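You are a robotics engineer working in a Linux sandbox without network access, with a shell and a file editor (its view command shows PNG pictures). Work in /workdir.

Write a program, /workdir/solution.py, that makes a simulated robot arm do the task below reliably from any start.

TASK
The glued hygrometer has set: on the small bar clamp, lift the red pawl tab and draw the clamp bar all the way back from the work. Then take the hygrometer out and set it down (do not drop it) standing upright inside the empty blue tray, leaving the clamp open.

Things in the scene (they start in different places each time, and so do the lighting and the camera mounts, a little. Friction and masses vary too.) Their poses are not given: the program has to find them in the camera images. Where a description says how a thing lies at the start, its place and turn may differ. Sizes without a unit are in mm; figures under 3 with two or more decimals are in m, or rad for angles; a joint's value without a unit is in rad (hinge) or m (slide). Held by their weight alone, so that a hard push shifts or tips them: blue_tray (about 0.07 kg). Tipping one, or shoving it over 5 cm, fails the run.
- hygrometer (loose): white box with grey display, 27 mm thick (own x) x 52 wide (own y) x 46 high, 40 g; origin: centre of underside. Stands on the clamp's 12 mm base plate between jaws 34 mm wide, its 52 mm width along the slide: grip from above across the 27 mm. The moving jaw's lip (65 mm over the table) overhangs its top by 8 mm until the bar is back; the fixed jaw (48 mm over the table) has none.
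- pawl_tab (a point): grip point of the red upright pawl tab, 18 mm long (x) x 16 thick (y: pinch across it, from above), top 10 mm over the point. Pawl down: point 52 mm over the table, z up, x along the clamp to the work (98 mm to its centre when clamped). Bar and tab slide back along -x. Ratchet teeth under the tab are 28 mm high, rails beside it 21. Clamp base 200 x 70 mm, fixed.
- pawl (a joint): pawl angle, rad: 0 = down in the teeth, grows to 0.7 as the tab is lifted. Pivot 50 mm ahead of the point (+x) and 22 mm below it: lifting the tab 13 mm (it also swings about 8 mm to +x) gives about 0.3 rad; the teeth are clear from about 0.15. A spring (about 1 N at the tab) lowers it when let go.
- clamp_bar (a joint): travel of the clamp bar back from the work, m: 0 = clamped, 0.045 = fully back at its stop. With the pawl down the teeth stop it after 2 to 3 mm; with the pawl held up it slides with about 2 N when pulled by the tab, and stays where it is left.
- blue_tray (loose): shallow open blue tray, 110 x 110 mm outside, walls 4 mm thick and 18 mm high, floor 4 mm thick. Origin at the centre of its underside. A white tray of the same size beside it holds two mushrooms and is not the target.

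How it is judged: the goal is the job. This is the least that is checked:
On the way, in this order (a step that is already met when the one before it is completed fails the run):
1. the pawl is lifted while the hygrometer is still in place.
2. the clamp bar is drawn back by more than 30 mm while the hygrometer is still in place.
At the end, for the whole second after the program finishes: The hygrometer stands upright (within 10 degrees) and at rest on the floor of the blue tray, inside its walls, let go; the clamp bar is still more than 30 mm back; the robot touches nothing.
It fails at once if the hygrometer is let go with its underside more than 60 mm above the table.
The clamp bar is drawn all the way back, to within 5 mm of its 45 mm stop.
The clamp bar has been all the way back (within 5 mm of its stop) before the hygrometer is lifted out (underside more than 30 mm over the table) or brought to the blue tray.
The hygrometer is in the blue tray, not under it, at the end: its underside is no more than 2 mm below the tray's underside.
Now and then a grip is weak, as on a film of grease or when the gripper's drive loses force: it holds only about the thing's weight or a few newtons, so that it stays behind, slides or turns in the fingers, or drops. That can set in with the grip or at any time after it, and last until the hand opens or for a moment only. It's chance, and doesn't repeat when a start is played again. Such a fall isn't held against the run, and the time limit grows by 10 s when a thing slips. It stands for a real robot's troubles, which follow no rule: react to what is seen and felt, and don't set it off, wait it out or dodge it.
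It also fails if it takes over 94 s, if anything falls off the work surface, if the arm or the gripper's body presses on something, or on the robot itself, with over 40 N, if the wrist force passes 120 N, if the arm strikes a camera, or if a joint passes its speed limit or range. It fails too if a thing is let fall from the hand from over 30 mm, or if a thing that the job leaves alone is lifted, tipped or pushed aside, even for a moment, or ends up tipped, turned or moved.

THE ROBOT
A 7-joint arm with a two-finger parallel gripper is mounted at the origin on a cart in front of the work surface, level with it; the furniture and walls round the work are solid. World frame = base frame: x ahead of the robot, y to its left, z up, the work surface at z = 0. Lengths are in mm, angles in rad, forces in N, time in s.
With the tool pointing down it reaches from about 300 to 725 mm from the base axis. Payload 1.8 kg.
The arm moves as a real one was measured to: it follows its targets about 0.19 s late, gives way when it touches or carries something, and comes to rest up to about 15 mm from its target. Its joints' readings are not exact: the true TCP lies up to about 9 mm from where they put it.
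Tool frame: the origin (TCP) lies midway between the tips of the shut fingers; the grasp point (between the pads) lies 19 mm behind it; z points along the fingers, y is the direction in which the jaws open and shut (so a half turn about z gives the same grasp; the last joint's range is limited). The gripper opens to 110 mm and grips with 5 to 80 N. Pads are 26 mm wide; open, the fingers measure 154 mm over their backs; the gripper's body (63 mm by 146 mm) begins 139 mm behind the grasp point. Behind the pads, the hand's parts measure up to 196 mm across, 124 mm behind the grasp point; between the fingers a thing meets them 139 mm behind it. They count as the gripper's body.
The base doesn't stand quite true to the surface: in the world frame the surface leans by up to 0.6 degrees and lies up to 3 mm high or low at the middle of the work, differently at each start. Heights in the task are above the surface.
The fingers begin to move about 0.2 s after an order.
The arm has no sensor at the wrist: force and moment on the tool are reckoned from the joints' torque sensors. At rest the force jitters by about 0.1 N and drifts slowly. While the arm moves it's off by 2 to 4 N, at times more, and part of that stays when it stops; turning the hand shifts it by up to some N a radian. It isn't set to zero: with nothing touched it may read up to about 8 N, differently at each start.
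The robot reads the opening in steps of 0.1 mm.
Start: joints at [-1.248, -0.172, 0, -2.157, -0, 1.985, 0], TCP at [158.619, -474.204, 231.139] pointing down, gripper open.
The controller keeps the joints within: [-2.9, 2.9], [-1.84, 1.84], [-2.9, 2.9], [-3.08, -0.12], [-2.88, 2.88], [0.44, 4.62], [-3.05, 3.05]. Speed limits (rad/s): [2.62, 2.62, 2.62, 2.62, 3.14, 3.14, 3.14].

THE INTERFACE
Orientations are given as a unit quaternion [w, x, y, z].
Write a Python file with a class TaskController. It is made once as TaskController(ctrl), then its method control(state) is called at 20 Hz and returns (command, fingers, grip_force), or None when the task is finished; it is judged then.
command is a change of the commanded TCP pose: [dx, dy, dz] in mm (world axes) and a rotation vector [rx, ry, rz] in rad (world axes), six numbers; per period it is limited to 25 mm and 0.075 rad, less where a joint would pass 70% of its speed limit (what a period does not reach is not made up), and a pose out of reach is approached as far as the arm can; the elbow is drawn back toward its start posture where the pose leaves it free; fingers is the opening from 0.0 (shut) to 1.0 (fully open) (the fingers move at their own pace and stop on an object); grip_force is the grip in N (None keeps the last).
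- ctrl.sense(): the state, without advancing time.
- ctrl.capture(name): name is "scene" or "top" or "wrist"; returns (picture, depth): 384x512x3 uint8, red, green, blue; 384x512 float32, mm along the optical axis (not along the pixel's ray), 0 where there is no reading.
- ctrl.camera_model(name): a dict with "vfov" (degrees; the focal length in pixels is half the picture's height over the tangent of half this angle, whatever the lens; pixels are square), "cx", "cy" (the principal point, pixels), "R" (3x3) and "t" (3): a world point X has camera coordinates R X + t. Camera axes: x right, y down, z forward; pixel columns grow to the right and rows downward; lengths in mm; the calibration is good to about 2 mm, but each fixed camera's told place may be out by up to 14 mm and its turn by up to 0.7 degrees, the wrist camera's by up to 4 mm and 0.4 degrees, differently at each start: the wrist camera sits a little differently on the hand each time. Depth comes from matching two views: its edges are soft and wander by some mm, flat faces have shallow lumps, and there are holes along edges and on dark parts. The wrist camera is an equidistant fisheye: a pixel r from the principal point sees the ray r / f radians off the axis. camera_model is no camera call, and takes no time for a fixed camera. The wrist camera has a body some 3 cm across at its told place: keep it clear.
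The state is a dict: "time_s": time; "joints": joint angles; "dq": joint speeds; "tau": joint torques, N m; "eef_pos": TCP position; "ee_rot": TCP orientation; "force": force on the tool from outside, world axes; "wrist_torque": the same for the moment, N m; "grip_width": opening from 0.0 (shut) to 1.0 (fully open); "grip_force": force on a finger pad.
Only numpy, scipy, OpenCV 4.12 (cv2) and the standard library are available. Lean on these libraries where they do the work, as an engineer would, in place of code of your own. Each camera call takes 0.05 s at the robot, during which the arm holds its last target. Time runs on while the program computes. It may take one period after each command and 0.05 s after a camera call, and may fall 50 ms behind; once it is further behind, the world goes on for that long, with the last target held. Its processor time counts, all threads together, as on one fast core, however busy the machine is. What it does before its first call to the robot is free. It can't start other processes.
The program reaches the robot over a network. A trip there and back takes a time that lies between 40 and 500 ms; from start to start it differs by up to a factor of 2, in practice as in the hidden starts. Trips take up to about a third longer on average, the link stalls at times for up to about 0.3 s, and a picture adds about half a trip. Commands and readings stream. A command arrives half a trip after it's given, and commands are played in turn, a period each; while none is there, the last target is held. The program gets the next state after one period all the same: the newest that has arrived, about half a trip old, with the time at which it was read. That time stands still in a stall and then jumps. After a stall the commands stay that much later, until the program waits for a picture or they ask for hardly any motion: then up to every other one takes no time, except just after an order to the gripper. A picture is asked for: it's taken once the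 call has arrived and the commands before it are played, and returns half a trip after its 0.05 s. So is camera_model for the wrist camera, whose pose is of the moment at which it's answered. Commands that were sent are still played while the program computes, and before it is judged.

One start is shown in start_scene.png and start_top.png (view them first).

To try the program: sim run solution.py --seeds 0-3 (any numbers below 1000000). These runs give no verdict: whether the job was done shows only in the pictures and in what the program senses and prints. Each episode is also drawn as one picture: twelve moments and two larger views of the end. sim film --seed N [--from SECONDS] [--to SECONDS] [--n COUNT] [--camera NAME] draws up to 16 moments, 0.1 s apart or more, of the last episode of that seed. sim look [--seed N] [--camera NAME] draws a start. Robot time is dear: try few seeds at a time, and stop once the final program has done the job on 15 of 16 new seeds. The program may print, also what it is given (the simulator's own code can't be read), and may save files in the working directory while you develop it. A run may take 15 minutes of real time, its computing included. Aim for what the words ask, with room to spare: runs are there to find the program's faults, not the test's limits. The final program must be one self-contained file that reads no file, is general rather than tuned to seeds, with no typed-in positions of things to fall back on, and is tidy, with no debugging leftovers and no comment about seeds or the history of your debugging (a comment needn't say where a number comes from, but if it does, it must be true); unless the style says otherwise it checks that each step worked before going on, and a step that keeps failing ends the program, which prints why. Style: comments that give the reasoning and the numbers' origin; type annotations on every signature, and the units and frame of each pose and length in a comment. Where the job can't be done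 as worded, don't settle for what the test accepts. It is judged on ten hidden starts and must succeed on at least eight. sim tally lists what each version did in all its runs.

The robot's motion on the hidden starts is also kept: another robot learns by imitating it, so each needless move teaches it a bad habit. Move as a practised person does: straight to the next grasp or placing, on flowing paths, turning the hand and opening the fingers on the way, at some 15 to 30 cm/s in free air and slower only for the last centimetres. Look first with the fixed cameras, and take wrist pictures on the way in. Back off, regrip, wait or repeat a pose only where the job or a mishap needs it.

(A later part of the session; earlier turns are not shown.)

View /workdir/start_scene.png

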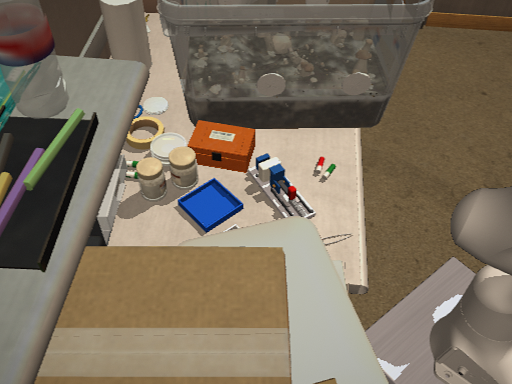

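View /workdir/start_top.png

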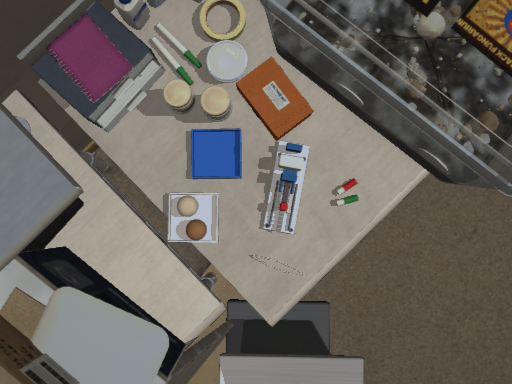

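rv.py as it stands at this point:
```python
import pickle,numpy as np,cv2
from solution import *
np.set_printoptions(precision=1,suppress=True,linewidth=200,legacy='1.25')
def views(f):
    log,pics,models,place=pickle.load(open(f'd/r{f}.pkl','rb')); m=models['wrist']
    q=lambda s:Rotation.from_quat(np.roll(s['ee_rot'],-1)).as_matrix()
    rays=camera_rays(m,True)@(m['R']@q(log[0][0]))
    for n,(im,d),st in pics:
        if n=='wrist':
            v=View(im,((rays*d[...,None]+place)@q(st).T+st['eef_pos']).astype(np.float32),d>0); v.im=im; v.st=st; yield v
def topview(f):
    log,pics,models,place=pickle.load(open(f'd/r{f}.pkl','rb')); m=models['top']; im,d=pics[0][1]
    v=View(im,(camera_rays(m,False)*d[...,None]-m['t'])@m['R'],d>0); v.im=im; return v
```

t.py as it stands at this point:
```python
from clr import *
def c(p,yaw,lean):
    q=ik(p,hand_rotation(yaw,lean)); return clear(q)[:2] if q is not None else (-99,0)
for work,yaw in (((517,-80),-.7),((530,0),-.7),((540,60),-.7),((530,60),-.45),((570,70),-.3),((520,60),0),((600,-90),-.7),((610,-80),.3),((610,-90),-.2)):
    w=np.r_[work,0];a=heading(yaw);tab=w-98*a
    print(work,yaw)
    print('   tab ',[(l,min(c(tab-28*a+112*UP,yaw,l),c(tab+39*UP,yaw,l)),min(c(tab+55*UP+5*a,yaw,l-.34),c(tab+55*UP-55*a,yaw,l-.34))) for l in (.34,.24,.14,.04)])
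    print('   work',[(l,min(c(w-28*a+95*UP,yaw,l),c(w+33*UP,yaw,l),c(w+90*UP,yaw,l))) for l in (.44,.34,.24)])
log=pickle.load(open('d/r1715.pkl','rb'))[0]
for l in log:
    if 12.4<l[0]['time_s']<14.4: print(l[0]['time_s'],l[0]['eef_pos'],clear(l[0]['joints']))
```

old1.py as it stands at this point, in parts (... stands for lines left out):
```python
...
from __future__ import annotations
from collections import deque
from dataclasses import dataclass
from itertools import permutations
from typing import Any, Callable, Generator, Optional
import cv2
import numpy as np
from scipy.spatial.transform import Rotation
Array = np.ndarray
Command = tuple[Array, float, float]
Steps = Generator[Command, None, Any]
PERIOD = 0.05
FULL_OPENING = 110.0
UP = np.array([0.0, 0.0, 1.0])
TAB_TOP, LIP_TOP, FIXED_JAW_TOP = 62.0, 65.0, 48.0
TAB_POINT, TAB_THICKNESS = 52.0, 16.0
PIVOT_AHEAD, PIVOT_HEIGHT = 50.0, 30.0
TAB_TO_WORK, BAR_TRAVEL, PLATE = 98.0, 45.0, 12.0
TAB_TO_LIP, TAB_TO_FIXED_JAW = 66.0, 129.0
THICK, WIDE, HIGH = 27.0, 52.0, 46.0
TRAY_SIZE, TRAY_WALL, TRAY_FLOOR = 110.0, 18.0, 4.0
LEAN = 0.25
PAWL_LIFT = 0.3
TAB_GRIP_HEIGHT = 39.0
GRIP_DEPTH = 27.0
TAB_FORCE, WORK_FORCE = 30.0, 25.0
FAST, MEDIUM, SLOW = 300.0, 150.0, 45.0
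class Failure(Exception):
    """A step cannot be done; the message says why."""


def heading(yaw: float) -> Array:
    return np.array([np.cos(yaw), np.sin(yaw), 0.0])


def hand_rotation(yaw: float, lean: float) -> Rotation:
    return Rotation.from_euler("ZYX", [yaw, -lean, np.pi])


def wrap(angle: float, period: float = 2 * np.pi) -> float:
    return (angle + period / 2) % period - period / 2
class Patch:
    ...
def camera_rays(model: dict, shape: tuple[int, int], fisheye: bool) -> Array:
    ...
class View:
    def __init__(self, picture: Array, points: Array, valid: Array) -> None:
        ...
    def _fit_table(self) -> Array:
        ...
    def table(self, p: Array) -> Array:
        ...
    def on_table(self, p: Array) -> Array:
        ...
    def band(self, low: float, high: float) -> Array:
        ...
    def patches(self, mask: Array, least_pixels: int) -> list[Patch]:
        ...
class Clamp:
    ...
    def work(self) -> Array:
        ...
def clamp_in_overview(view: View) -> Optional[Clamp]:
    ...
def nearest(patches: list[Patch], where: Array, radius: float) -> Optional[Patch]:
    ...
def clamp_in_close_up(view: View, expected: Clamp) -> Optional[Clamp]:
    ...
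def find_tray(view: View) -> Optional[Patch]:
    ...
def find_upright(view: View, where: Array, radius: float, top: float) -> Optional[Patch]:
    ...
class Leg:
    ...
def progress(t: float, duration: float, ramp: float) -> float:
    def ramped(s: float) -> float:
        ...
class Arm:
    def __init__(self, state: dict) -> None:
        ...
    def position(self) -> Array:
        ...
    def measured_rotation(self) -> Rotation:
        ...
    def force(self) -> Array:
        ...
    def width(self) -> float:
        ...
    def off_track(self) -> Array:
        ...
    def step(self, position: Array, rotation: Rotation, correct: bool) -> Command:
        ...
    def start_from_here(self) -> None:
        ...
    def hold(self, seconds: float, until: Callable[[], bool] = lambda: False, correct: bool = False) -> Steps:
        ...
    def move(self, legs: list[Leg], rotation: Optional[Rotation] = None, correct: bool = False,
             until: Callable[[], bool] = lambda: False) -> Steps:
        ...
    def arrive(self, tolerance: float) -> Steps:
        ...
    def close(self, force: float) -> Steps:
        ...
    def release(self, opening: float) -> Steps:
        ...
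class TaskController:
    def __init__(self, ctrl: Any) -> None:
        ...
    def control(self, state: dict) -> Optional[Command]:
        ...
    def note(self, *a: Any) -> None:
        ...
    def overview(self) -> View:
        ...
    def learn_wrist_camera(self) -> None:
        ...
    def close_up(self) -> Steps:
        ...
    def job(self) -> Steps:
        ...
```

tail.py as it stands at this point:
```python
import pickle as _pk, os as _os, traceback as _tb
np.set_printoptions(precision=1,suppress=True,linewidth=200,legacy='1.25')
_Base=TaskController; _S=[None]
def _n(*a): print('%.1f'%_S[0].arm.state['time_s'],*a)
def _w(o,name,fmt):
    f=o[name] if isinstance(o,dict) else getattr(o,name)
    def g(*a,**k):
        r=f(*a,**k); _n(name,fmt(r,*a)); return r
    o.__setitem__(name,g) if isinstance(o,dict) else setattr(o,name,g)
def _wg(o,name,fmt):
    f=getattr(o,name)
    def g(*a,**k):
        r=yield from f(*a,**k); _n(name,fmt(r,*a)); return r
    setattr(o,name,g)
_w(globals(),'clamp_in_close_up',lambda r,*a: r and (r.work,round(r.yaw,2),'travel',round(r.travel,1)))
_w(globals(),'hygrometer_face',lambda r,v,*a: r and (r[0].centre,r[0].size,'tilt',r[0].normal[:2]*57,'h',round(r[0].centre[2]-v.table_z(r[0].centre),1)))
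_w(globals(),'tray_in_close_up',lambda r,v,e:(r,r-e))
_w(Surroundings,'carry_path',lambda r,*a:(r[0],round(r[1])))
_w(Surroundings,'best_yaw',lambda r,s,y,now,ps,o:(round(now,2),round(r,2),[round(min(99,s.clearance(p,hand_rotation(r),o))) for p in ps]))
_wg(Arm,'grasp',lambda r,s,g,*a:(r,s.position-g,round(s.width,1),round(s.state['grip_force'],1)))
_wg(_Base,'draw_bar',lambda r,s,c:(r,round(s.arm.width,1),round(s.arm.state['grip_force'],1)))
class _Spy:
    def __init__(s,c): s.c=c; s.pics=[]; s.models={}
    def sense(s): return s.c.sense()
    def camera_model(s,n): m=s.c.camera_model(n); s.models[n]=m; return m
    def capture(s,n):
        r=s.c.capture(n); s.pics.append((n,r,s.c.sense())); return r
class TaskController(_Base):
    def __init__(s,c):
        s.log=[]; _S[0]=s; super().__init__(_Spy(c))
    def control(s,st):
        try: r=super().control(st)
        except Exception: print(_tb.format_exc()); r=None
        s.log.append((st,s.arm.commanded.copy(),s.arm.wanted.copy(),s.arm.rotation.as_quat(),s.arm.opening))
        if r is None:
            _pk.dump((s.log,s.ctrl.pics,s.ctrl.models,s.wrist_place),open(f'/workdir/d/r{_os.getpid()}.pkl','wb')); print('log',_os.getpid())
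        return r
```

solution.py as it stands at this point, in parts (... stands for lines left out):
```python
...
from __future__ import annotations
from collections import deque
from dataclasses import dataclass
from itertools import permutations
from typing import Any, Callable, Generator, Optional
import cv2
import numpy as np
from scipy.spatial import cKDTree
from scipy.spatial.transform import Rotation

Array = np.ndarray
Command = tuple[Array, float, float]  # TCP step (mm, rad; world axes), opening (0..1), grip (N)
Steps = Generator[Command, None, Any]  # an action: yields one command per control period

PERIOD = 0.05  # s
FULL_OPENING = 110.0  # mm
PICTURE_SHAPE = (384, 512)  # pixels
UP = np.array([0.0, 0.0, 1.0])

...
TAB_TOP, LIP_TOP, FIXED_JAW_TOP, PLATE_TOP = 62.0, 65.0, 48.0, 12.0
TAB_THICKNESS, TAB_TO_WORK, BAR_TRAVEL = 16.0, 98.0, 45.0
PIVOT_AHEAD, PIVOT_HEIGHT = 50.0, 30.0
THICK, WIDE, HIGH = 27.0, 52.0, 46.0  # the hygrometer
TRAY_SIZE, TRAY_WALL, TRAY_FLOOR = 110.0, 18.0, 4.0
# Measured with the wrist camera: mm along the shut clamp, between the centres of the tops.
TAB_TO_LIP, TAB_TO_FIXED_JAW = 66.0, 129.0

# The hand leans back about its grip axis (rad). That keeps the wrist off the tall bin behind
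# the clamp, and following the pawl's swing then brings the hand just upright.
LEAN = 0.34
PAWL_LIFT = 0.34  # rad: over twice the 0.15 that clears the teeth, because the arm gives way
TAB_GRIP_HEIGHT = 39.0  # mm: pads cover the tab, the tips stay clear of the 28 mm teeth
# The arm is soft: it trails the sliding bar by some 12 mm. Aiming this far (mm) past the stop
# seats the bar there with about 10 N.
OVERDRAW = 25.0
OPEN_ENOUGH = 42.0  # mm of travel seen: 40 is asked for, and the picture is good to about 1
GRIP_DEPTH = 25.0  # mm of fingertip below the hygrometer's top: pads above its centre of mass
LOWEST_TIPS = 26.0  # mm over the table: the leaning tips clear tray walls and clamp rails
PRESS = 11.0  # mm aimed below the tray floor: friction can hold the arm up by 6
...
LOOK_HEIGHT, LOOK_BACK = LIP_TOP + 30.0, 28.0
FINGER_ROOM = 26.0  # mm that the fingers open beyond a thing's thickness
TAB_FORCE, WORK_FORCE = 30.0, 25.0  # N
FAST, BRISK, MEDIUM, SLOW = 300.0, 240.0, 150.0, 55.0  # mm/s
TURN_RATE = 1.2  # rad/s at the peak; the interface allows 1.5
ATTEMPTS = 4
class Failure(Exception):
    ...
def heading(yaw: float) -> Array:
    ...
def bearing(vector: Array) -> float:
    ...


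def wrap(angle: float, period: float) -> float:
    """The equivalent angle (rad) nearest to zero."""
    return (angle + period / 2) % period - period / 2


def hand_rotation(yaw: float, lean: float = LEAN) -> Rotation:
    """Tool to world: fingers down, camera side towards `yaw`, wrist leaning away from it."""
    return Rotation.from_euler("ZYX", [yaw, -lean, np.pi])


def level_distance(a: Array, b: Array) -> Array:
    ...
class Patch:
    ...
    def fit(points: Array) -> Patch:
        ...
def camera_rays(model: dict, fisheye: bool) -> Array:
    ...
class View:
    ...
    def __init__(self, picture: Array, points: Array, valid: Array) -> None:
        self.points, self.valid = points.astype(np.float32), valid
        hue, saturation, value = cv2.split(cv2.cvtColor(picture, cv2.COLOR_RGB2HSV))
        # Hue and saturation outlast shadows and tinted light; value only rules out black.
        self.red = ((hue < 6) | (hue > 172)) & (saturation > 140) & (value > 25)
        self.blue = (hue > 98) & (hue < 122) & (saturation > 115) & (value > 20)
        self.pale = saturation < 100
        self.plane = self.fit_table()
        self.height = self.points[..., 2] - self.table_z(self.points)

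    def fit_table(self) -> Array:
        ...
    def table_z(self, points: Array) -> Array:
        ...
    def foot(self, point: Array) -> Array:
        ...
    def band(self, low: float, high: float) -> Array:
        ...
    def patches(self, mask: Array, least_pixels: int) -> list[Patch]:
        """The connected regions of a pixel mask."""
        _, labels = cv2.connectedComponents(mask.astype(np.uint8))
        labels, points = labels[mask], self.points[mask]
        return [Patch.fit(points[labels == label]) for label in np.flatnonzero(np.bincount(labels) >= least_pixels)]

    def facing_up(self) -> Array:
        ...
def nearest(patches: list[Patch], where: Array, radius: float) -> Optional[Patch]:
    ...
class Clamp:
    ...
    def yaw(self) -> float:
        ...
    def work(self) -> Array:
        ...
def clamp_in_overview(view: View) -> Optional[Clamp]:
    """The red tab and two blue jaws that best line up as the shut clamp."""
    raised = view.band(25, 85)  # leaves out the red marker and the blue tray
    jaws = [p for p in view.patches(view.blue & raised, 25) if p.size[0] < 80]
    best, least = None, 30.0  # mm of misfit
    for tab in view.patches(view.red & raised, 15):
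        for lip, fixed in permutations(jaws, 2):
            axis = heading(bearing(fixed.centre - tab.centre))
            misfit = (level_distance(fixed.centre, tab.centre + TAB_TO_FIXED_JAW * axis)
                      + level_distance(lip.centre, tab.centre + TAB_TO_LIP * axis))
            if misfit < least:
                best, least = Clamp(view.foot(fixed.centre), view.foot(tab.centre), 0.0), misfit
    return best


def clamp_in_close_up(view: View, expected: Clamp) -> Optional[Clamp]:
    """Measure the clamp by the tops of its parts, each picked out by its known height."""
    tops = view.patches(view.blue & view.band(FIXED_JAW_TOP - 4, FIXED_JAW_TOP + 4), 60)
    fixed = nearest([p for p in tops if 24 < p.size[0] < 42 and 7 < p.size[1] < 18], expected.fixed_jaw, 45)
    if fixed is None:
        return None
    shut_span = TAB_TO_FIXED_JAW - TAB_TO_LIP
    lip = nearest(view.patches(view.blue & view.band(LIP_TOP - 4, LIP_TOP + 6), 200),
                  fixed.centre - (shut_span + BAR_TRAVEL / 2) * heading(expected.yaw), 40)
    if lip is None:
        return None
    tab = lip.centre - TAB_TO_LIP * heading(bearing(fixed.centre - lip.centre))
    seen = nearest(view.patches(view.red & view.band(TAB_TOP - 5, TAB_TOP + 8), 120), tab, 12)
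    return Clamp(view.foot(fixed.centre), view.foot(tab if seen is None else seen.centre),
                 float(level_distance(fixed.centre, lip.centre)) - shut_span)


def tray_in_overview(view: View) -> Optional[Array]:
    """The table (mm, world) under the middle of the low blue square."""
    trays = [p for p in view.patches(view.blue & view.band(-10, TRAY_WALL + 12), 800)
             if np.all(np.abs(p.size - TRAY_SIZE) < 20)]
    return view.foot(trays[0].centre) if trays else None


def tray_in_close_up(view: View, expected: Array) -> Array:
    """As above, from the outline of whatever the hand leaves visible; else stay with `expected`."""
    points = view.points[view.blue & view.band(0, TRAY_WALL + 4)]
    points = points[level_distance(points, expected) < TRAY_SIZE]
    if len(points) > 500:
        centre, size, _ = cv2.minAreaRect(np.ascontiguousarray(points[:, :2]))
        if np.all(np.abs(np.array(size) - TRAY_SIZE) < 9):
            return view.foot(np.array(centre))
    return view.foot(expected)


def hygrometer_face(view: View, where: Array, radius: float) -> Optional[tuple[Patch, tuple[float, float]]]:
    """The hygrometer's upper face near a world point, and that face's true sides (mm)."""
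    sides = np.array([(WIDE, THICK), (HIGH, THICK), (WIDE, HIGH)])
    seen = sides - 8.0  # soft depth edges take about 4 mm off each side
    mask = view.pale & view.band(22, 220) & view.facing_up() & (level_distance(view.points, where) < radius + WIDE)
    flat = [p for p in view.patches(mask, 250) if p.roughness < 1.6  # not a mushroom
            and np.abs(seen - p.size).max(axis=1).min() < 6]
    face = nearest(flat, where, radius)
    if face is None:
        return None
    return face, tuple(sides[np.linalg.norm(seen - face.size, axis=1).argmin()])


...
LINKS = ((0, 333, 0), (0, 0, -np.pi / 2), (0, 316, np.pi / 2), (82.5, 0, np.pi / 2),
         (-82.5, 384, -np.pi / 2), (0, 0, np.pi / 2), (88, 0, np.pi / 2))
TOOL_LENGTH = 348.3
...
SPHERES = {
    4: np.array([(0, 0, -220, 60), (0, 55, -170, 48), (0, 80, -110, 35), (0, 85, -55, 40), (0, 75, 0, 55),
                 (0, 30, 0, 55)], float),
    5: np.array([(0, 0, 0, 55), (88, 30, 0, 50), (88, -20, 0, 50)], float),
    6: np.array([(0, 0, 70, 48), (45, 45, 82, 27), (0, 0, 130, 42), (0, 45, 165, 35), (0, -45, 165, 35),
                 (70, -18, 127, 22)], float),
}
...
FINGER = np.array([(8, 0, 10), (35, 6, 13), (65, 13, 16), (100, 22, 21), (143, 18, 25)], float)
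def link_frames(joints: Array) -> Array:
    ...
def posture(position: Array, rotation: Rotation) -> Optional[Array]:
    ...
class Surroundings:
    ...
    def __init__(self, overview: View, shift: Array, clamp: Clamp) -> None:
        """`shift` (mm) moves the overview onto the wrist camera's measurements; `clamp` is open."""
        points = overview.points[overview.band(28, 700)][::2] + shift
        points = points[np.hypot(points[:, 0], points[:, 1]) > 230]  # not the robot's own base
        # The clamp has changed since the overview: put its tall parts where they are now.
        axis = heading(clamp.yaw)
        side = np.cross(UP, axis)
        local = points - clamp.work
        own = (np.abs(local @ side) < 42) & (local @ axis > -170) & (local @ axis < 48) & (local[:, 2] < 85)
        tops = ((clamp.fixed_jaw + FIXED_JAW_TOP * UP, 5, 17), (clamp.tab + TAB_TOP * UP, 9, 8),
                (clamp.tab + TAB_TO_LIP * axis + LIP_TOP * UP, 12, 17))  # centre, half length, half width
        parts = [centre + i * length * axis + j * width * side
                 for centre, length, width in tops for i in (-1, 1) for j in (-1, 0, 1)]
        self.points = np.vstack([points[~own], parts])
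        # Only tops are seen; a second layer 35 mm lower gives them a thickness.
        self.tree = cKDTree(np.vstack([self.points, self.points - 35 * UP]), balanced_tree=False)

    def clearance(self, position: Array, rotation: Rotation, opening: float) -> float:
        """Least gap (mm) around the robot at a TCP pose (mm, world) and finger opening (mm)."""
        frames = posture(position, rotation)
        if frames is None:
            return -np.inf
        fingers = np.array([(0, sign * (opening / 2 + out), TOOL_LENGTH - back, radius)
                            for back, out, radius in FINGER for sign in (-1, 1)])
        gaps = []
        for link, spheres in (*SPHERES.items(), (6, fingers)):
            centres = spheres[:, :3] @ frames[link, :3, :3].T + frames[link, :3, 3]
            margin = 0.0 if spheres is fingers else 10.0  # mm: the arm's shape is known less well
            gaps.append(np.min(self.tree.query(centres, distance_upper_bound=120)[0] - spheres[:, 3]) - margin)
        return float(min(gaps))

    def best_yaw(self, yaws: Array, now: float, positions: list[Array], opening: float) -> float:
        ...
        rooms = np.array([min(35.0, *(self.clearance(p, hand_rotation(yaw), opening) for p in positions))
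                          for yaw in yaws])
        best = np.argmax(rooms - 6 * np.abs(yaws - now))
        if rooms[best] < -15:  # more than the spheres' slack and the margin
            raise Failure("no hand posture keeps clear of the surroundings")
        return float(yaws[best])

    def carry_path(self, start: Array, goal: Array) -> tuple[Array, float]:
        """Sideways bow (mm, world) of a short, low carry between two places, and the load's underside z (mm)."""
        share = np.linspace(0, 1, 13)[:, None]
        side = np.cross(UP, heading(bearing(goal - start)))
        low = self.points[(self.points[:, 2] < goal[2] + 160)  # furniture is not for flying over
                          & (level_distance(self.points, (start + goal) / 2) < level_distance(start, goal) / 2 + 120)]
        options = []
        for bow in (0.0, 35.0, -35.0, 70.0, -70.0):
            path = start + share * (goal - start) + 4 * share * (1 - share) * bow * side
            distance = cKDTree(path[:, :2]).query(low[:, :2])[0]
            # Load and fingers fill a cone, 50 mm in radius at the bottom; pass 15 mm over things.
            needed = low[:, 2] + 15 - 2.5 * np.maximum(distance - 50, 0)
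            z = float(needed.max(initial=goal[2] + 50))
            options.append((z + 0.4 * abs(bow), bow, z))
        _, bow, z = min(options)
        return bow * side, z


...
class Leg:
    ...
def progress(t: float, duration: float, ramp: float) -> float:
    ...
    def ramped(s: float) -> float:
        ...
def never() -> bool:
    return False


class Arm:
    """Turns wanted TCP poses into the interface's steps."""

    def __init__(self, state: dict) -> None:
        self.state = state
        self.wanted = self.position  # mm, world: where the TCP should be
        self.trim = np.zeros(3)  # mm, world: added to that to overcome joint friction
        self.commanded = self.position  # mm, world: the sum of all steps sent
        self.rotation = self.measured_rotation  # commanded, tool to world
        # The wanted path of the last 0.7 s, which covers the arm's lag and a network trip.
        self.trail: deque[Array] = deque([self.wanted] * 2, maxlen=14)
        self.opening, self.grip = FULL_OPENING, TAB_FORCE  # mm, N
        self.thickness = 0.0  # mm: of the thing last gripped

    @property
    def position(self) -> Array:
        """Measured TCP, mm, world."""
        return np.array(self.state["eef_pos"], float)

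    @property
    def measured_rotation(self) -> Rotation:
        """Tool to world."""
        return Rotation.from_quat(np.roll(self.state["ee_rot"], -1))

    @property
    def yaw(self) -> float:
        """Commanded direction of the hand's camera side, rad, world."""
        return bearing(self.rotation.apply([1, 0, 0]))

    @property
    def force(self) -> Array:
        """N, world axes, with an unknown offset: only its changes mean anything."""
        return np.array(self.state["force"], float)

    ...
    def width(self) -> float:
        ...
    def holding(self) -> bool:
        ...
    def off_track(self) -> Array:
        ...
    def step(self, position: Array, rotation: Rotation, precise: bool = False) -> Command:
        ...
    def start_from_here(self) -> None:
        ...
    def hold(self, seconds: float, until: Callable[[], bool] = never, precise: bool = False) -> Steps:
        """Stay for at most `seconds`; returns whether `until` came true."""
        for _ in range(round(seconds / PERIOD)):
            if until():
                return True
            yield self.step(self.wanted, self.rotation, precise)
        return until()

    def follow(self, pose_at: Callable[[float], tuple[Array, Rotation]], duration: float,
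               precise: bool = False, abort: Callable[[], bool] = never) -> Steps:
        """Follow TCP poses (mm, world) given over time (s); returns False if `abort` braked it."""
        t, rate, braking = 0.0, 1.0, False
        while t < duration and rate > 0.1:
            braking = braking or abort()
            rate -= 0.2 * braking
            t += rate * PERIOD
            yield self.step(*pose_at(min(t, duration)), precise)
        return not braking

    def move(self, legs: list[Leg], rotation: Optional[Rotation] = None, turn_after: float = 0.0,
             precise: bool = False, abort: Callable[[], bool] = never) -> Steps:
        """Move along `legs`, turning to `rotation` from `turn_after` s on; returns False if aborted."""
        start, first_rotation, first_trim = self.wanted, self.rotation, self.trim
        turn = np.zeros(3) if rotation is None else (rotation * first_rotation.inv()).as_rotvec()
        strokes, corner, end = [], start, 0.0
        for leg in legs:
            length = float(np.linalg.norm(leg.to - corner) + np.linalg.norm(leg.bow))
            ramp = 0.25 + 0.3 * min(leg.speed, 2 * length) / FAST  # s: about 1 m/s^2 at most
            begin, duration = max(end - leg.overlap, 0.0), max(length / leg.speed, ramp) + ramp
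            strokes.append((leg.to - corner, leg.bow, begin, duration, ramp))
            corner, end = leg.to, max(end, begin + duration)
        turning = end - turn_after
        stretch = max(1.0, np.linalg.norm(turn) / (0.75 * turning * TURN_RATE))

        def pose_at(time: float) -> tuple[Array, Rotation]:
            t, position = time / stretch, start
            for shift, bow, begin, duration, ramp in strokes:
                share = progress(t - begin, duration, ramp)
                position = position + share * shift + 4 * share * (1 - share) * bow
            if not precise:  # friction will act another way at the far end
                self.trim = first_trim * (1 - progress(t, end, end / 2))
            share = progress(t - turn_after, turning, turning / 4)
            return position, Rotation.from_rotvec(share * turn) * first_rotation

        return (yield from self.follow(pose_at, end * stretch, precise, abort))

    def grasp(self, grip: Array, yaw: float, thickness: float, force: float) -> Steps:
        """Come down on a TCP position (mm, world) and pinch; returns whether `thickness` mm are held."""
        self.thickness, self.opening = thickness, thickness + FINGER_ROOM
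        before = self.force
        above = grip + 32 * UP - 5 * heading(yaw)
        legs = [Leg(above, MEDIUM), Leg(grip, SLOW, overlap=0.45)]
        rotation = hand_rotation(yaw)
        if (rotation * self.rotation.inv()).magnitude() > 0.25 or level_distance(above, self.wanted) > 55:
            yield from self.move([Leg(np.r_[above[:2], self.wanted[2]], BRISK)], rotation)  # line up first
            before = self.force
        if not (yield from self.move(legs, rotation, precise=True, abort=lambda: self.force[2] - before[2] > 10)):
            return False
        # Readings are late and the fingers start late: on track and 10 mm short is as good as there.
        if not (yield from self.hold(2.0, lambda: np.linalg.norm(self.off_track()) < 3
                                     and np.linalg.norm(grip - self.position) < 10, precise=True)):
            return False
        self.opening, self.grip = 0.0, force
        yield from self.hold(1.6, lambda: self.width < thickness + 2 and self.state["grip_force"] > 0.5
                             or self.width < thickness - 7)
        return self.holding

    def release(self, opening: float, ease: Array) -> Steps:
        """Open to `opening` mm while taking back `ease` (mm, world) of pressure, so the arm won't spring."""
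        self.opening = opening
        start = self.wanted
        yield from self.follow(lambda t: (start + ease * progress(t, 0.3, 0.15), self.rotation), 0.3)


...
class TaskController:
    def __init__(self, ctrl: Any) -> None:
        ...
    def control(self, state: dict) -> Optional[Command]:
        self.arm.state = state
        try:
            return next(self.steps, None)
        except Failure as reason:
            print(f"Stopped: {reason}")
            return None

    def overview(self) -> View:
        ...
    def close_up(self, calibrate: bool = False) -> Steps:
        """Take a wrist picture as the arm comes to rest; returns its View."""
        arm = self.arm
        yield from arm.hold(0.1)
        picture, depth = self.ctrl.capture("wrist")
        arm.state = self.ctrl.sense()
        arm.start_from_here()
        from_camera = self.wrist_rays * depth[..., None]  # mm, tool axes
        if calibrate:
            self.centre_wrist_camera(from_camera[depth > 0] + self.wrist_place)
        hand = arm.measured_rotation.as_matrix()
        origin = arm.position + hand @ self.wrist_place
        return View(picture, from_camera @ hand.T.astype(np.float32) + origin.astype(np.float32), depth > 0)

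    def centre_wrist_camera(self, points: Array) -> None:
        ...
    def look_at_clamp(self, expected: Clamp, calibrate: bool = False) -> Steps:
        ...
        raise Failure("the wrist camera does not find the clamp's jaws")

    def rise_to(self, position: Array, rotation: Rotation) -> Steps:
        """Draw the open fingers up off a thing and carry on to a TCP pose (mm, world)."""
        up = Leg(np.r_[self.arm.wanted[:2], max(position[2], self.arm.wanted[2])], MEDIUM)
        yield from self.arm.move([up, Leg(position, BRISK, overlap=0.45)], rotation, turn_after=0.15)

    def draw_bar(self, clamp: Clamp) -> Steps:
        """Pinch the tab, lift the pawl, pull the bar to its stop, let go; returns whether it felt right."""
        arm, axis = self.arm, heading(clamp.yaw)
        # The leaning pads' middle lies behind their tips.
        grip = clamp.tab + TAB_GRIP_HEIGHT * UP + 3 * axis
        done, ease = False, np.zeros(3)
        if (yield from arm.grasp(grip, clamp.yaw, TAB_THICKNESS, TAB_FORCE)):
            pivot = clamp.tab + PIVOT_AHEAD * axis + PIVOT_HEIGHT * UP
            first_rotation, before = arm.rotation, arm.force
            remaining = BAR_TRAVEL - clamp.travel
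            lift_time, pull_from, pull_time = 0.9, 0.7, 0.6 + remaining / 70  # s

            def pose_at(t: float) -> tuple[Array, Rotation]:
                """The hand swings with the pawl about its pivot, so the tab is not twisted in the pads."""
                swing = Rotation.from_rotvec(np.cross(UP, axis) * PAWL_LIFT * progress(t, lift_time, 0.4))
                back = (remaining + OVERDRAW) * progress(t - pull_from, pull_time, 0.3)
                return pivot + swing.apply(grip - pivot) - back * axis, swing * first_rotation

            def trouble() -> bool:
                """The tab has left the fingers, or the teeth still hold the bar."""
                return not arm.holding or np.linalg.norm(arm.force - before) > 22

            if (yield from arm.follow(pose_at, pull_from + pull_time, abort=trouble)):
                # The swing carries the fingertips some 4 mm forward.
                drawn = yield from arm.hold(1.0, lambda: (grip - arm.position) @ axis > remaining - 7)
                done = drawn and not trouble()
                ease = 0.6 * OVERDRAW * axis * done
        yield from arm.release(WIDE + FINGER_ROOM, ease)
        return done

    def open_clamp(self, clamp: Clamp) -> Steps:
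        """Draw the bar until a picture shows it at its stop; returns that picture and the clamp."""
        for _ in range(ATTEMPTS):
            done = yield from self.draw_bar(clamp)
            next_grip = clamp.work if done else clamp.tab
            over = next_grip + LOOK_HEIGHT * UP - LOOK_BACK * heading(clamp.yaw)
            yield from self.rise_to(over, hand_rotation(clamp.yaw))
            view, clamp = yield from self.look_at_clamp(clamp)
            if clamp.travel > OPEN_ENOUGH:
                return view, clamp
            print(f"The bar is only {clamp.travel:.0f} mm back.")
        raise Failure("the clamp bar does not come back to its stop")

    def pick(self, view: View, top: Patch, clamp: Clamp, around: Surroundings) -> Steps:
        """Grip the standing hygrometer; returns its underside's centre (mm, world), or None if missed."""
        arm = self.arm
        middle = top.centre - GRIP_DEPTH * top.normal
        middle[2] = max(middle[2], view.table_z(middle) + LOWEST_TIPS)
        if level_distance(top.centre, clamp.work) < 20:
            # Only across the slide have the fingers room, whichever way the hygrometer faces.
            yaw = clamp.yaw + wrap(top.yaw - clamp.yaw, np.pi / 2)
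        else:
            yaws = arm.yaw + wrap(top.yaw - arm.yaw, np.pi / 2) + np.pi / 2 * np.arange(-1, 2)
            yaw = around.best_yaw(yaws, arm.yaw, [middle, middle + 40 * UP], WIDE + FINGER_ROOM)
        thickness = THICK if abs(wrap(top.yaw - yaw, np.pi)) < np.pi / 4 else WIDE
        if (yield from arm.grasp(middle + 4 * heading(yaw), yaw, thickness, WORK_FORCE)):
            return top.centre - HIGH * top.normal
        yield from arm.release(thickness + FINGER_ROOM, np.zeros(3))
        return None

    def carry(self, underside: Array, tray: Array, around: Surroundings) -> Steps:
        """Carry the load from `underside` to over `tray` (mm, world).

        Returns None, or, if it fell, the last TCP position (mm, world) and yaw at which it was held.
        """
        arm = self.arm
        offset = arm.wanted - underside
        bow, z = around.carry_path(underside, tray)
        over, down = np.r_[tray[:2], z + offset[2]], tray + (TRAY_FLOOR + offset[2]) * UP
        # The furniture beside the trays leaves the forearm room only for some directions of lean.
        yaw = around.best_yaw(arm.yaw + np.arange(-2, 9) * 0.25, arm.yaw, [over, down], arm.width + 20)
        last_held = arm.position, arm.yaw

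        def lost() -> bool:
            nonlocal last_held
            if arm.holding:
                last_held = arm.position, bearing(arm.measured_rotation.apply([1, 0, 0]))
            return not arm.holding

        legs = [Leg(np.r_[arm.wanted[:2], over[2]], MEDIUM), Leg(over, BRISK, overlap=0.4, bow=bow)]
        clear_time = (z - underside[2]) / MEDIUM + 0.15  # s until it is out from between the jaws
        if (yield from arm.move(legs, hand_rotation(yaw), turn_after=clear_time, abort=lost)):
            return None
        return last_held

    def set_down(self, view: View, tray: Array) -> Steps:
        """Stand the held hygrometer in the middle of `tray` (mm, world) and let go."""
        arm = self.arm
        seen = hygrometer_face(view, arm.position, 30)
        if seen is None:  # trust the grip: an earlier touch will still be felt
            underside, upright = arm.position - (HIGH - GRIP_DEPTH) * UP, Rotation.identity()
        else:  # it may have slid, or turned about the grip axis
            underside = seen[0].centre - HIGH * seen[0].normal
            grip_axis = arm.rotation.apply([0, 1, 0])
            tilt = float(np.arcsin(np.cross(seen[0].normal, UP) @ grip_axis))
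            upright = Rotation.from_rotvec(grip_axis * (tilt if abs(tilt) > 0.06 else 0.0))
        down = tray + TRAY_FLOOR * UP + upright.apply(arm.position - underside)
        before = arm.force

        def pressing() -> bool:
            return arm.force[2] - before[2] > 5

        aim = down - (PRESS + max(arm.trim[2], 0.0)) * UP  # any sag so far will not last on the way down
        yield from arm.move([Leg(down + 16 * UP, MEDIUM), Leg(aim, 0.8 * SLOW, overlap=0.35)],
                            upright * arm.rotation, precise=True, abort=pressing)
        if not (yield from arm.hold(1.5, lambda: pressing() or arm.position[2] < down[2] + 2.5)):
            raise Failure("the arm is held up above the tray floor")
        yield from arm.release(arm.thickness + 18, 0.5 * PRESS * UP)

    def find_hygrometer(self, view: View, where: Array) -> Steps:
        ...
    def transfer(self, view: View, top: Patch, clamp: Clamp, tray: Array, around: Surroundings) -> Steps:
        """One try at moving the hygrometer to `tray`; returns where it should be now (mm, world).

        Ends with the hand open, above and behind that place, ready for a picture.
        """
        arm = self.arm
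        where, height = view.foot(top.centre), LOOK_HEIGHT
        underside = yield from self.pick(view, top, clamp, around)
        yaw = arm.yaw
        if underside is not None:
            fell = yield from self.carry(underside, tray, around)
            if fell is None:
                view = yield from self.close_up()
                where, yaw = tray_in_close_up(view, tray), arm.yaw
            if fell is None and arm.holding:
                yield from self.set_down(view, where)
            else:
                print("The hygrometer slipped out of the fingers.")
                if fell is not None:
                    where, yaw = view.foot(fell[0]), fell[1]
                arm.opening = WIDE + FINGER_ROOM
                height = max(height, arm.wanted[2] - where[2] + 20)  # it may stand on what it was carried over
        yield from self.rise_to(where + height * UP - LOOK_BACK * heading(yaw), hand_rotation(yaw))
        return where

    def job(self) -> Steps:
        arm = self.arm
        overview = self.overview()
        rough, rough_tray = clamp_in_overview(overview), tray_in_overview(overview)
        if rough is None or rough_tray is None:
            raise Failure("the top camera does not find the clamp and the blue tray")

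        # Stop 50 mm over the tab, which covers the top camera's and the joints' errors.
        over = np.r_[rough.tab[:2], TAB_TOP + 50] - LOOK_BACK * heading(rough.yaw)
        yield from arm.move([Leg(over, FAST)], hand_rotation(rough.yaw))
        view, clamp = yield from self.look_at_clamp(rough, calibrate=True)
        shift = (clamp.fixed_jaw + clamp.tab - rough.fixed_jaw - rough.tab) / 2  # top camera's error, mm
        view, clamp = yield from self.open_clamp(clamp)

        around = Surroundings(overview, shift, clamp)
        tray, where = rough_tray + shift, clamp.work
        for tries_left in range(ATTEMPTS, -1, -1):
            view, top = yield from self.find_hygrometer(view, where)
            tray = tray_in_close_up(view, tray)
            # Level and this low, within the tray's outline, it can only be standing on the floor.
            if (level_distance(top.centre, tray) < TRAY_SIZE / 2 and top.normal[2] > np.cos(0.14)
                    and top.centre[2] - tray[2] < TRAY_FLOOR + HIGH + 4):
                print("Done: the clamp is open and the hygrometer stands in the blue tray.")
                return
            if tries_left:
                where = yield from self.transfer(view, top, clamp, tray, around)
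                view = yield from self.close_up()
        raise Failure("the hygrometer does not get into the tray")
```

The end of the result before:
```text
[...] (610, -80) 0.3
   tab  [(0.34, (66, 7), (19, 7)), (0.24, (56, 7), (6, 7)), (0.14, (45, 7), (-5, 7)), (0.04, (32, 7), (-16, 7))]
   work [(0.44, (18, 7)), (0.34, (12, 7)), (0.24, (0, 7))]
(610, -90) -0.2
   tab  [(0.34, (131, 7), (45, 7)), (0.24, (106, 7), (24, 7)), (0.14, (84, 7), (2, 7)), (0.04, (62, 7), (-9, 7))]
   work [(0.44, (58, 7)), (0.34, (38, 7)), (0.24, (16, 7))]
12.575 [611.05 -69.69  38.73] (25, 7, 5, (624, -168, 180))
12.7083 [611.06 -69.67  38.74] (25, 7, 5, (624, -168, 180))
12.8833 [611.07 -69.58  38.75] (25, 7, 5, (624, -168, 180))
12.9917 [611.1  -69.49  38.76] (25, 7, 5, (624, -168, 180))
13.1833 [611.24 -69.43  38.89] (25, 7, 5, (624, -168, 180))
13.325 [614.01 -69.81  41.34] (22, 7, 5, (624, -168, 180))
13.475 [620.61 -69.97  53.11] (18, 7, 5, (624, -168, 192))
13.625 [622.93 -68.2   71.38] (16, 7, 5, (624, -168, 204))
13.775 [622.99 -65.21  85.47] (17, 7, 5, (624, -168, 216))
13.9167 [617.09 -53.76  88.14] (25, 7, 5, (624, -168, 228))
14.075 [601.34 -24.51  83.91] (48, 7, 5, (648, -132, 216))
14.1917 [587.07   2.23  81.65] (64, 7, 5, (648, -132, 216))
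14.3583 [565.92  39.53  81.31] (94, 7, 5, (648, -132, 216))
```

```bash
cd /workdir; python3 - <<'E'
s=open('solution.py').read()
def rep(a,b):
    global s
    assert s.count(a)==1,a
    s=s.replace(a,b)
def between(a,b,new):
    global s
    i=s.index(a); j=s.index(b,i); s=s[:i]+new+s[j:]
rep('''# The hand leans back about its grip axis (rad). That keeps the wrist off the tall bin behind
# the clamp, and following the pawl's swing then brings the hand just upright.
LEAN = 0.34
''','''# The hand leans back about its grip axis, which keeps the wrist off the tall bin behind the
# clamp. The usual lean (rad) gives way to one of the others where that leaves more room.
LEAN, LEANS = 0.34, np.array([0.04, 0.14, 0.24, 0.34, 0.44])
''')
rep("lean: float = LEAN) -> Rotation","lean: float) -> Rotation")
rep("Steps = Generator","Pose = tuple[Array, Rotation]  # of the TCP: position (mm, world), tool-to-world rotation\nSteps = Generator")
s=s.replace("tuple[Array, Rotation]:","Pose:").replace("Callable[[float], tuple[Array, Rotation]]","Callable[[float], Pose]")
# colours, overview
rep('''        self.blue = (hue > 98) & (hue < 122) & (saturation > 115) & (value > 20)
''','''        bluish = (hue > 95) & (hue < 135) & (value > 15)
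        self.blue = bluish & (saturation > 75)
        self.faint_blue = bluish & (saturation > 35)  # in deep shadow; of use only with a known height
''')
rep('''        _, labels = cv2.connectedComponents(mask.astype(np.uint8))
        labels, points = labels[mask], self.points[mask]
''','''        _, labels = cv2.connectedComponents(mask.astype(np.uint8))
        labels, points = labels[mask & self.valid], self.points[mask & self.valid]
''')
between("    raised = view.band(25, 85)","def clamp_in_close_up",'''    # From this far the depth flattens such small parts, so it is only a hint against red things lying flat.
    jaws = [p for p in view.patches(view.blue, 25) if p.size[0] < 80 and p.centre[2] > view.table_z(p.centre)]
    best, least = None, 35.0  # mm of misfit
    for tab in view.patches(view.red, 10):
        too_low = max(25 - (tab.centre[2] - view.table_z(tab.centre)), 0.0)
        for lip, fixed in permutations([p for p in jaws if level_distance(p.centre, tab.centre) < 170], 2):
            axis = heading(bearing(fixed.centre - tab.centre))
            misfit = (level_distance(fixed.centre, tab.centre + TAB_TO_FIXED_JAW * axis)
                      + level_distance(lip.centre, tab.centre + TAB_TO_LIP * axis) + too_low)
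            if misfit < least:
                best, least = Clamp(view.foot(fixed.centre), view.foot(tab.centre), 0.0), misfit
    return best


''')
rep("view.patches(view.blue & view.band(FIXED_JAW_TOP - 4","view.patches(view.faint_blue & view.band(FIXED_JAW_TOP - 4")
rep("view.patches(view.blue & view.band(LIP_TOP - 4","view.patches(view.faint_blue & view.band(LIP_TOP - 4")
between("def tray_in_close_up","def hygrometer_face",'''def tray_in_close_up(view: View, expected: Array) -> Array:
    """The middle of the tray's underside (mm, world), as far as the hand lets it be seen; else `expected`."""
    points = view.points[view.blue & view.band(-4, TRAY_WALL + 4)]
    points = points[level_distance(points, expected) < TRAY_SIZE]
    if len(points) < 1000:
        return expected
    centre, size, _ = cv2.minAreaRect(np.ascontiguousarray(points[:, :2]))
    if np.any(np.abs(np.array(size) - TRAY_SIZE) > 9):
        centre = expected[:2]
    return np.r_[centre, np.percentile(points[:, 2], 35) - TRAY_FLOOR]  # most of what is blue is floor


''')
# surroundings
rep('''onto the wrist camera's measurements; `clamp` is open."""''','''onto the measurement `clamp`."""''')
rep("# The clamp has changed since the overview: put its tall parts where they are now.","# The bar may have moved since the overview: put the clamp's tall parts where they are now.")
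between("    def clearance(","    def carry_path",'''    def clearance(self, pose: Pose, opening: Optional[float]) -> float:
        """Least gap (mm) around the robot; the fingers count only if their `opening` (mm) is given."""
        frames = posture(*pose)
        if frames is None:
            return -np.inf
        parts = [(link, spheres, 10.0) for link, spheres in SPHERES.items()]  # mm spare for the rough shapes
        if opening is not None:
            parts.append((6, np.array([(0, sign * (opening / 2 + out), TOOL_LENGTH - back, radius)
                                       for back, out, radius in FINGER for sign in (-1, 1)]), 0.0))
        gaps = []
        for link, spheres, spare in parts:
            centres = spheres[:, :3] @ frames[link, :3, :3].T + frames[link, :3, 3]
            gaps.append(np.min(self.tree.query(centres, distance_upper_bound=120)[0] - spheres[:, 3]) - spare)
        return float(min(gaps))

    def roomiest(self, angles: Array, preferred: float, poses: Callable[[float], list[Pose]],
                 opening: Optional[float] = None) -> float:
        """The hand angle (rad) whose `poses` have most room, no further from `preferred` than helps."""
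        # 30 mm of room is plenty; a radian of turning has to gain 6 mm.
        rooms = np.array([min(30.0, *(self.clearance(pose, opening) for pose in poses(a))) for a in angles])
        best = np.argmax(rooms - 6 * np.abs(angles - preferred))
        if rooms[best] < -25:  # more than the spare and the error of the overview
            raise Failure("no hand posture keeps clear of the surroundings")
        return float(angles[best])

    def lean_at_tab(self, clamp: Clamp) -> float:
        """The lean (rad) with which to grip the tab; following the pawl takes PAWL_LIFT off it."""
        def poses(lean: float) -> list[Pose]:
            gripping, drawing = hand_rotation(clamp.yaw, lean), hand_rotation(clamp.yaw, lean - PAWL_LIFT)
            lifted = clamp.tab + (TAB_GRIP_HEIGHT + 15) * UP
            return [(clamp.tab + LOOK_HEIGHT * UP, gripping), (clamp.tab + TAB_GRIP_HEIGHT * UP, gripping),
                    (lifted, drawing), (lifted - BAR_TRAVEL * heading(clamp.yaw), drawing)]
        return self.roomiest(LEANS, LEAN, poses)

    def lean_at_work(self, clamp: Clamp) -> float:
        """The lean (rad) with which to grip the hygrometer; the tray needs at least the usual one."""
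        return self.roomiest(LEANS[LEANS >= LEAN], LEAN, lambda lean: [
            (clamp.work + height * UP, hand_rotation(clamp.yaw, lean)) for height in (35, 70)])

''')
# arm
rep('''        self.state = state
        self.wanted =''','''        self.state = state
        self.forces: deque[Array] = deque([state["force"]], maxlen=5)
        self.wanted =''')
rep('''    @property
    def position(self)''','''    def observe(self, state: dict) -> None:
        self.state = state
        self.forces.append(state["force"])

    @property
    def position(self)''')
rep('''        """N, world axes, with an unknown offset: only its changes mean anything."""
        return np.array(self.state["force"], float)
''','''        """N, world axes, with an unknown offset. A median, since closing fingers set it ringing."""
        return np.median(self.forces, axis=0)
''')
rep('''    @property
    def force(self)''','''    @property
    def lean(self) -> float:
        """Commanded lean of the hand, rad."""
        return float(np.arcsin(self.rotation.apply([1, 0, 0])[2]))

    @property
    def force(self)''')
rep("        self.arm.state = state\n","        self.arm.observe(state)\n")
rep("        arm.state = self.ctrl.sense()\n","        arm.observe(self.ctrl.sense())\n")
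rep('''             precise: bool = False, abort: Callable[[], bool] = never) -> Steps:
        """Move along `legs`, turning to `rotation` from `turn_after` s on; returns False if aborted."""
        start, first_rotation, first_trim = self.wanted, self.rotation, self.trim
''','''             trim: Optional[Array] = None, abort: Callable[[], bool] = never) -> Steps:
        """Move along `legs`, turning to `rotation` from `turn_after` s on; returns False if aborted.

        A move that must end exactly gives the `trim` (mm, world) it expects to need, and feedback
        does the rest. Other moves let the trim fade, since friction acts another way at the far end.
        """
        start, first_rotation = self.wanted, self.rotation
        trim_change, faded = (0.0 if trim is None else trim) - self.trim, 0.0
''')
rep('''            t, position = time / stretch, start
''','''            nonlocal faded
            t, position = time / stretch, start
''')
rep('''            if not precise:  # friction will act another way at the far end
                self.trim = first_trim * (1 - progress(t, end, end / 2))
''','''            share = progress(t, 0.6 * end, 0.3 * end)
            self.trim, faded = self.trim + (share - faded) * trim_change, share
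''')
rep("end * stretch, precise, abort))","end * stretch, trim is not None, abort))")
between("    def grasp(","    def release(",'''    def grasp(self, grip: Array, rotation: Rotation, thickness: float, force: float) -> Steps:
        """Come down on a TCP pose (mm, world) and pinch; returns whether `thickness` mm are held."""
        self.thickness, self.opening = thickness, thickness + FINGER_ROOM
        ahead = heading(bearing(rotation.apply([1, 0, 0])))
        if (rotation * self.rotation.inv()).magnitude() > 0.25 or level_distance(grip, self.wanted) > 70:
            yield from self.move([Leg(np.r_[(grip - LOOK_BACK * ahead)[:2], self.wanted[2]], BRISK)], rotation)
        before = self.force
        legs = [Leg(grip + 32 * UP - 5 * ahead, MEDIUM), Leg(grip, SLOW, overlap=0.45)]
        # Coming down and forward, friction stops the arm some 4 mm short.
        if not (yield from self.move(legs, rotation, trim=4 * ahead, abort=lambda: self.force[2] - before[2] > 10)):
            return False
        # Readings are late and the fingers start late: on track and 10 mm short is as good as there.
        if not (yield from self.hold(3.0, lambda: np.linalg.norm(self.off_track()) < 3.5
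                                     and np.linalg.norm(grip - self.position) < 10, precise=True)):
            return False
        self.opening, self.grip = 0.0, force
        yield from self.hold(1.6, lambda: self.width < thickness + 2)
        yield from self.hold(PERIOD)  # empty fingers are well past that width one reading later
        return self.holding

''')
rep("def draw_bar(self, clamp: Clamp)","def draw_bar(self, clamp: Clamp, lean: float)")
rep("arm.grasp(grip, clamp.yaw, TAB","arm.grasp(grip, hand_rotation(clamp.yaw, lean), TAB")
rep("TAB_GRIP_HEIGHT * UP + 3 * axis","TAB_GRIP_HEIGHT * UP + 9 * np.sin(lean) * axis")
between("    def open_clamp(","            view, clamp = yield from self.look_at_clamp(clamp)",'''    def open_clamp(self, clamp: Clamp, tab_lean: float, work_lean: float) -> Steps:
        """Draw the bar until a picture shows it at its stop; returns that picture and the clamp."""
        for _ in range(ATTEMPTS):
            done = yield from self.draw_bar(clamp, tab_lean)
            next_grip, lean = (clamp.work, work_lean) if done else (clamp.tab, tab_lean)
            over = next_grip + LOOK_HEIGHT * UP - LOOK_BACK * heading(clamp.yaw)
            yield from self.rise_to(over, hand_rotation(clamp.yaw, lean))
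''')
rep('print(f"The bar is only {clamp.travel:.0f} mm back.")','print(f"The bar is only {max(clamp.travel, 0):.0f} mm back.")')
rep('''            yaw = clamp.yaw + wrap(top.yaw - clamp.yaw, np.pi / 2)
        else:
''','''            yaw, lean = clamp.yaw + wrap(top.yaw - clamp.yaw, np.pi / 2), around.lean_at_work(clamp)
        else:
''')
rep('''            yaw = around.best_yaw(yaws, arm.yaw, [middle, middle + 40 * UP], WIDE + FINGER_ROOM)
''','''            yaw, lean = around.roomiest(yaws, arm.yaw, lambda a: [
                (middle + rise * UP, hand_rotation(a, LEAN)) for rise in (0, 40)], WIDE + FINGER_ROOM), LEAN
''')
rep("arm.grasp(middle + 4 * heading(yaw), yaw, thickness","arm.grasp(middle + 4 * heading(yaw), hand_rotation(yaw, lean), thickness")
rep('''        yaw = around.best_yaw(arm.yaw + np.arange(-2, 9) * 0.25, arm.yaw, [over, down], arm.width + 20)
''','''        yaw = around.roomiest(arm.yaw + np.arange(-3, 10) * 0.25, arm.yaw, lambda a: [
            (position, hand_rotation(a, arm.lean)) for position in (over, down)], arm.width + 20)
''')
rep('''        legs = [Leg(np.r_[arm.wanted[:2], over[2]], MEDIUM), Leg(over, BRISK, overlap=0.4, bow=bow)]
''','''        # Lift a little backwards: away from the fixed jaw, towards which friction makes the hand drift.
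        lifted = np.r_[arm.wanted[:2], over[2]] - 14 * heading(arm.yaw)
        legs = [Leg(lifted, MEDIUM), Leg(over, BRISK, overlap=0.4, bow=bow)]
''')
rep("arm.move(legs, hand_rotation(yaw), turn_after","arm.move(legs, hand_rotation(yaw, arm.lean), turn_after")
rep("abs(tilt) > 0.06","abs(tilt) > 0.1")
between("        def pressing()","        yield from arm.release(arm.thickness",'''        def off_the_fingers() -> bool:
            """The floor pushes back, or the load has slipped out."""
            return arm.force[2] - before[2] > 5 or not arm.holding

        legs = [Leg(down + 16 * UP, MEDIUM), Leg(down - PRESS * UP, 0.8 * SLOW, overlap=0.35)]
        yield from arm.move(legs, upright * arm.rotation, trim=np.zeros(3), abort=off_the_fingers)
        if not (yield from arm.hold(1.5, lambda: off_the_fingers() or arm.position[2] < down[2] + 2.5)):
            raise Failure("the arm is held up above the tray floor")
''')
rep("LOOK_BACK * heading(yaw), hand_rotation(yaw))","LOOK_BACK * heading(yaw), hand_rotation(yaw, arm.lean))")
rep('''        yield from arm.move([Leg(over, FAST)], hand_rotation(rough.yaw))
''','''        around = Surroundings(overview, np.zeros(3), rough)
        tab_lean, work_lean = around.lean_at_tab(rough), around.lean_at_work(rough)
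        yield from arm.move([Leg(over, FAST)], hand_rotation(rough.yaw, tab_lean))
''')
rep("self.open_clamp(clamp)","self.open_clamp(clamp, tab_lean, work_lean)")
open('solution.py','w').write(s)
t=open('tail.py').read()
i=t.index("_w(Surroundings,'best_yaw'"); j=t.index("\n",i)
t=t[:i]+"_w(Surroundings,'roomiest',lambda r,s,y,now,ps,o=None:(round(now,2),round(r,2),[round(min(99,s.clearance(p,o))) for p in ps(r)]))"+t[j:]
t=t.replace("lambda r,s,c:(r,round","lambda r,s,c,l:(r,round")
open('tail.py','w').write(t)
E
cat > t.py <<'E'
from rv import *
import glob,time
for f in sorted(glob.glob('d/r*.pkl')):
    f=f[3:-4]; t=time.time(); T=topview(f); c=clamp_in_overview(T); tr=tray_in_overview(T); S=Surroundings(T,np.zeros(3),c); o=[c.work,round(c.yaw,2),tr,S.lean_at_tab(c),S.lean_at_work(c),round(time.time()-t,2)]
    for v in list(views(f))[:2]:
        k=clamp_in_close_up(v,c); o.append(k and (k.work-c.work,round(k.yaw-c.yaw,2),round(k.travel,1))); c=k or c
    print(f,*o)
E
python3 t.py
```

```text
1156 [557.8 -30.6   8.7] -0.41 [468.3 192.5  12. ] 0.34 0.34 0.07 (array([-3.7,  0.7,  0.4]), 0.01, -0.3) (array([ 2.1, -1.2,  0.4]), -0.0, 41.5)
1157 [574.4  76.8  -2.1] 0.26 [587.2 319.1   1.1] 0.34 0.34 0.05 (array([ 13.4, -16.4,   4.7]), 0.01, -0.5) (array([ 1.5, -1.4,  0.2]), 0.0, 39.8)
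1262 [581.4 -76.6 -13.3] -0.21 [598.  235.1 -11.1] 0.34 0.34 0.05 (array([17.6, -5.4, 18.3]), -0.01, -0.5) (array([ 1.7, -1.9, -0.5]), 0.01, 44.8)
1264 [605.4 -78.3   0.3] 0.2 [454.7 199.4  -0.2] 0.34 0.34 0.05 (array([1.9, 5.3, 4.3]), -0.03, -0.0) (array([ 2.1,  0.8, -0.4]), -0.0, 44.7)
1714 [543.  -41.6  12.9] -0.48 [466.  216.2  17.4] 0.34 0.34 0.05 (array([ -6.5,   0.6, -12.9]), 0.02, 0.1) (array([ 1.1, -1.3,  0.1]), -0.0, 45.9)
1715 [605.4 -78.3   0.3] 0.2 [454.7 199.4  -0.2] 0.34 0.34 0.05 (array([2.5, 4.5, 4.9]), -0.03, 1.2) (array([ 0.1,  2.6, -0.6]), 0.01, 45.0)
1749 [542.7 -67.8  15.5] -0.05 [587.3 218.3  13.8] 0.34 0.34 0.04 (array([  9. ,  11.6, -10.5]), 0.01, -0.9) (array([2.7, 0.7, 2.4]), 0.01, 45.6)
1848 [550.4 -35.1  -5.8] -0.08 [601.4 281.2  -1. ] 0.34 0.34 0.05 (array([ 2.8, -2.7,  6.1]), 0.01, 0.5) (array([-6.4, -2.2,  3.1]), -0.01, -0.5)
1850 [525.2  -9.4   3.4] 0.02 [608.5 250.8   5.8] 0.34 0.34 0.05 (array([ 2.2, -9.9,  3.8]), 0.01, -0.2) (array([ 3.4, -1. ,  2.6]), -0.0, 44.6)
1851 [498.4 -84.2  -6.5] -0.71 [590.7 233.4  -6.1] 0.34 0.34 0.05 (array([18.8,  4.6,  5.7]), 0.0, -0.3) (array([ 2.5, -1.9,  2.2]), 0.0, 46.4)
1852 [609.6  32.9   6.4] -0.17 [605.  243.1   8.7] 0.34 0.34 0.05 (array([-9. , -5. ,  1.3]), 0.03, -0.2) (array([ 1.6, -1.1, -0.1]), -0.01, 45.1)
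1881 [592.9   7.3   7.8] 0.22 [599.1 294.8   7.7] 0.34 0.34 0.05 (array([  4.4, -13.7,  -0.1]), -0.0, 0.1) (array([ 0.6, -0.4, -1. ]), 0.0, 44.7)
1884 [593.   20.8  -9.4] -0.29 [600.3 258.2  -5.9] 0.34 0.34 0.04
```

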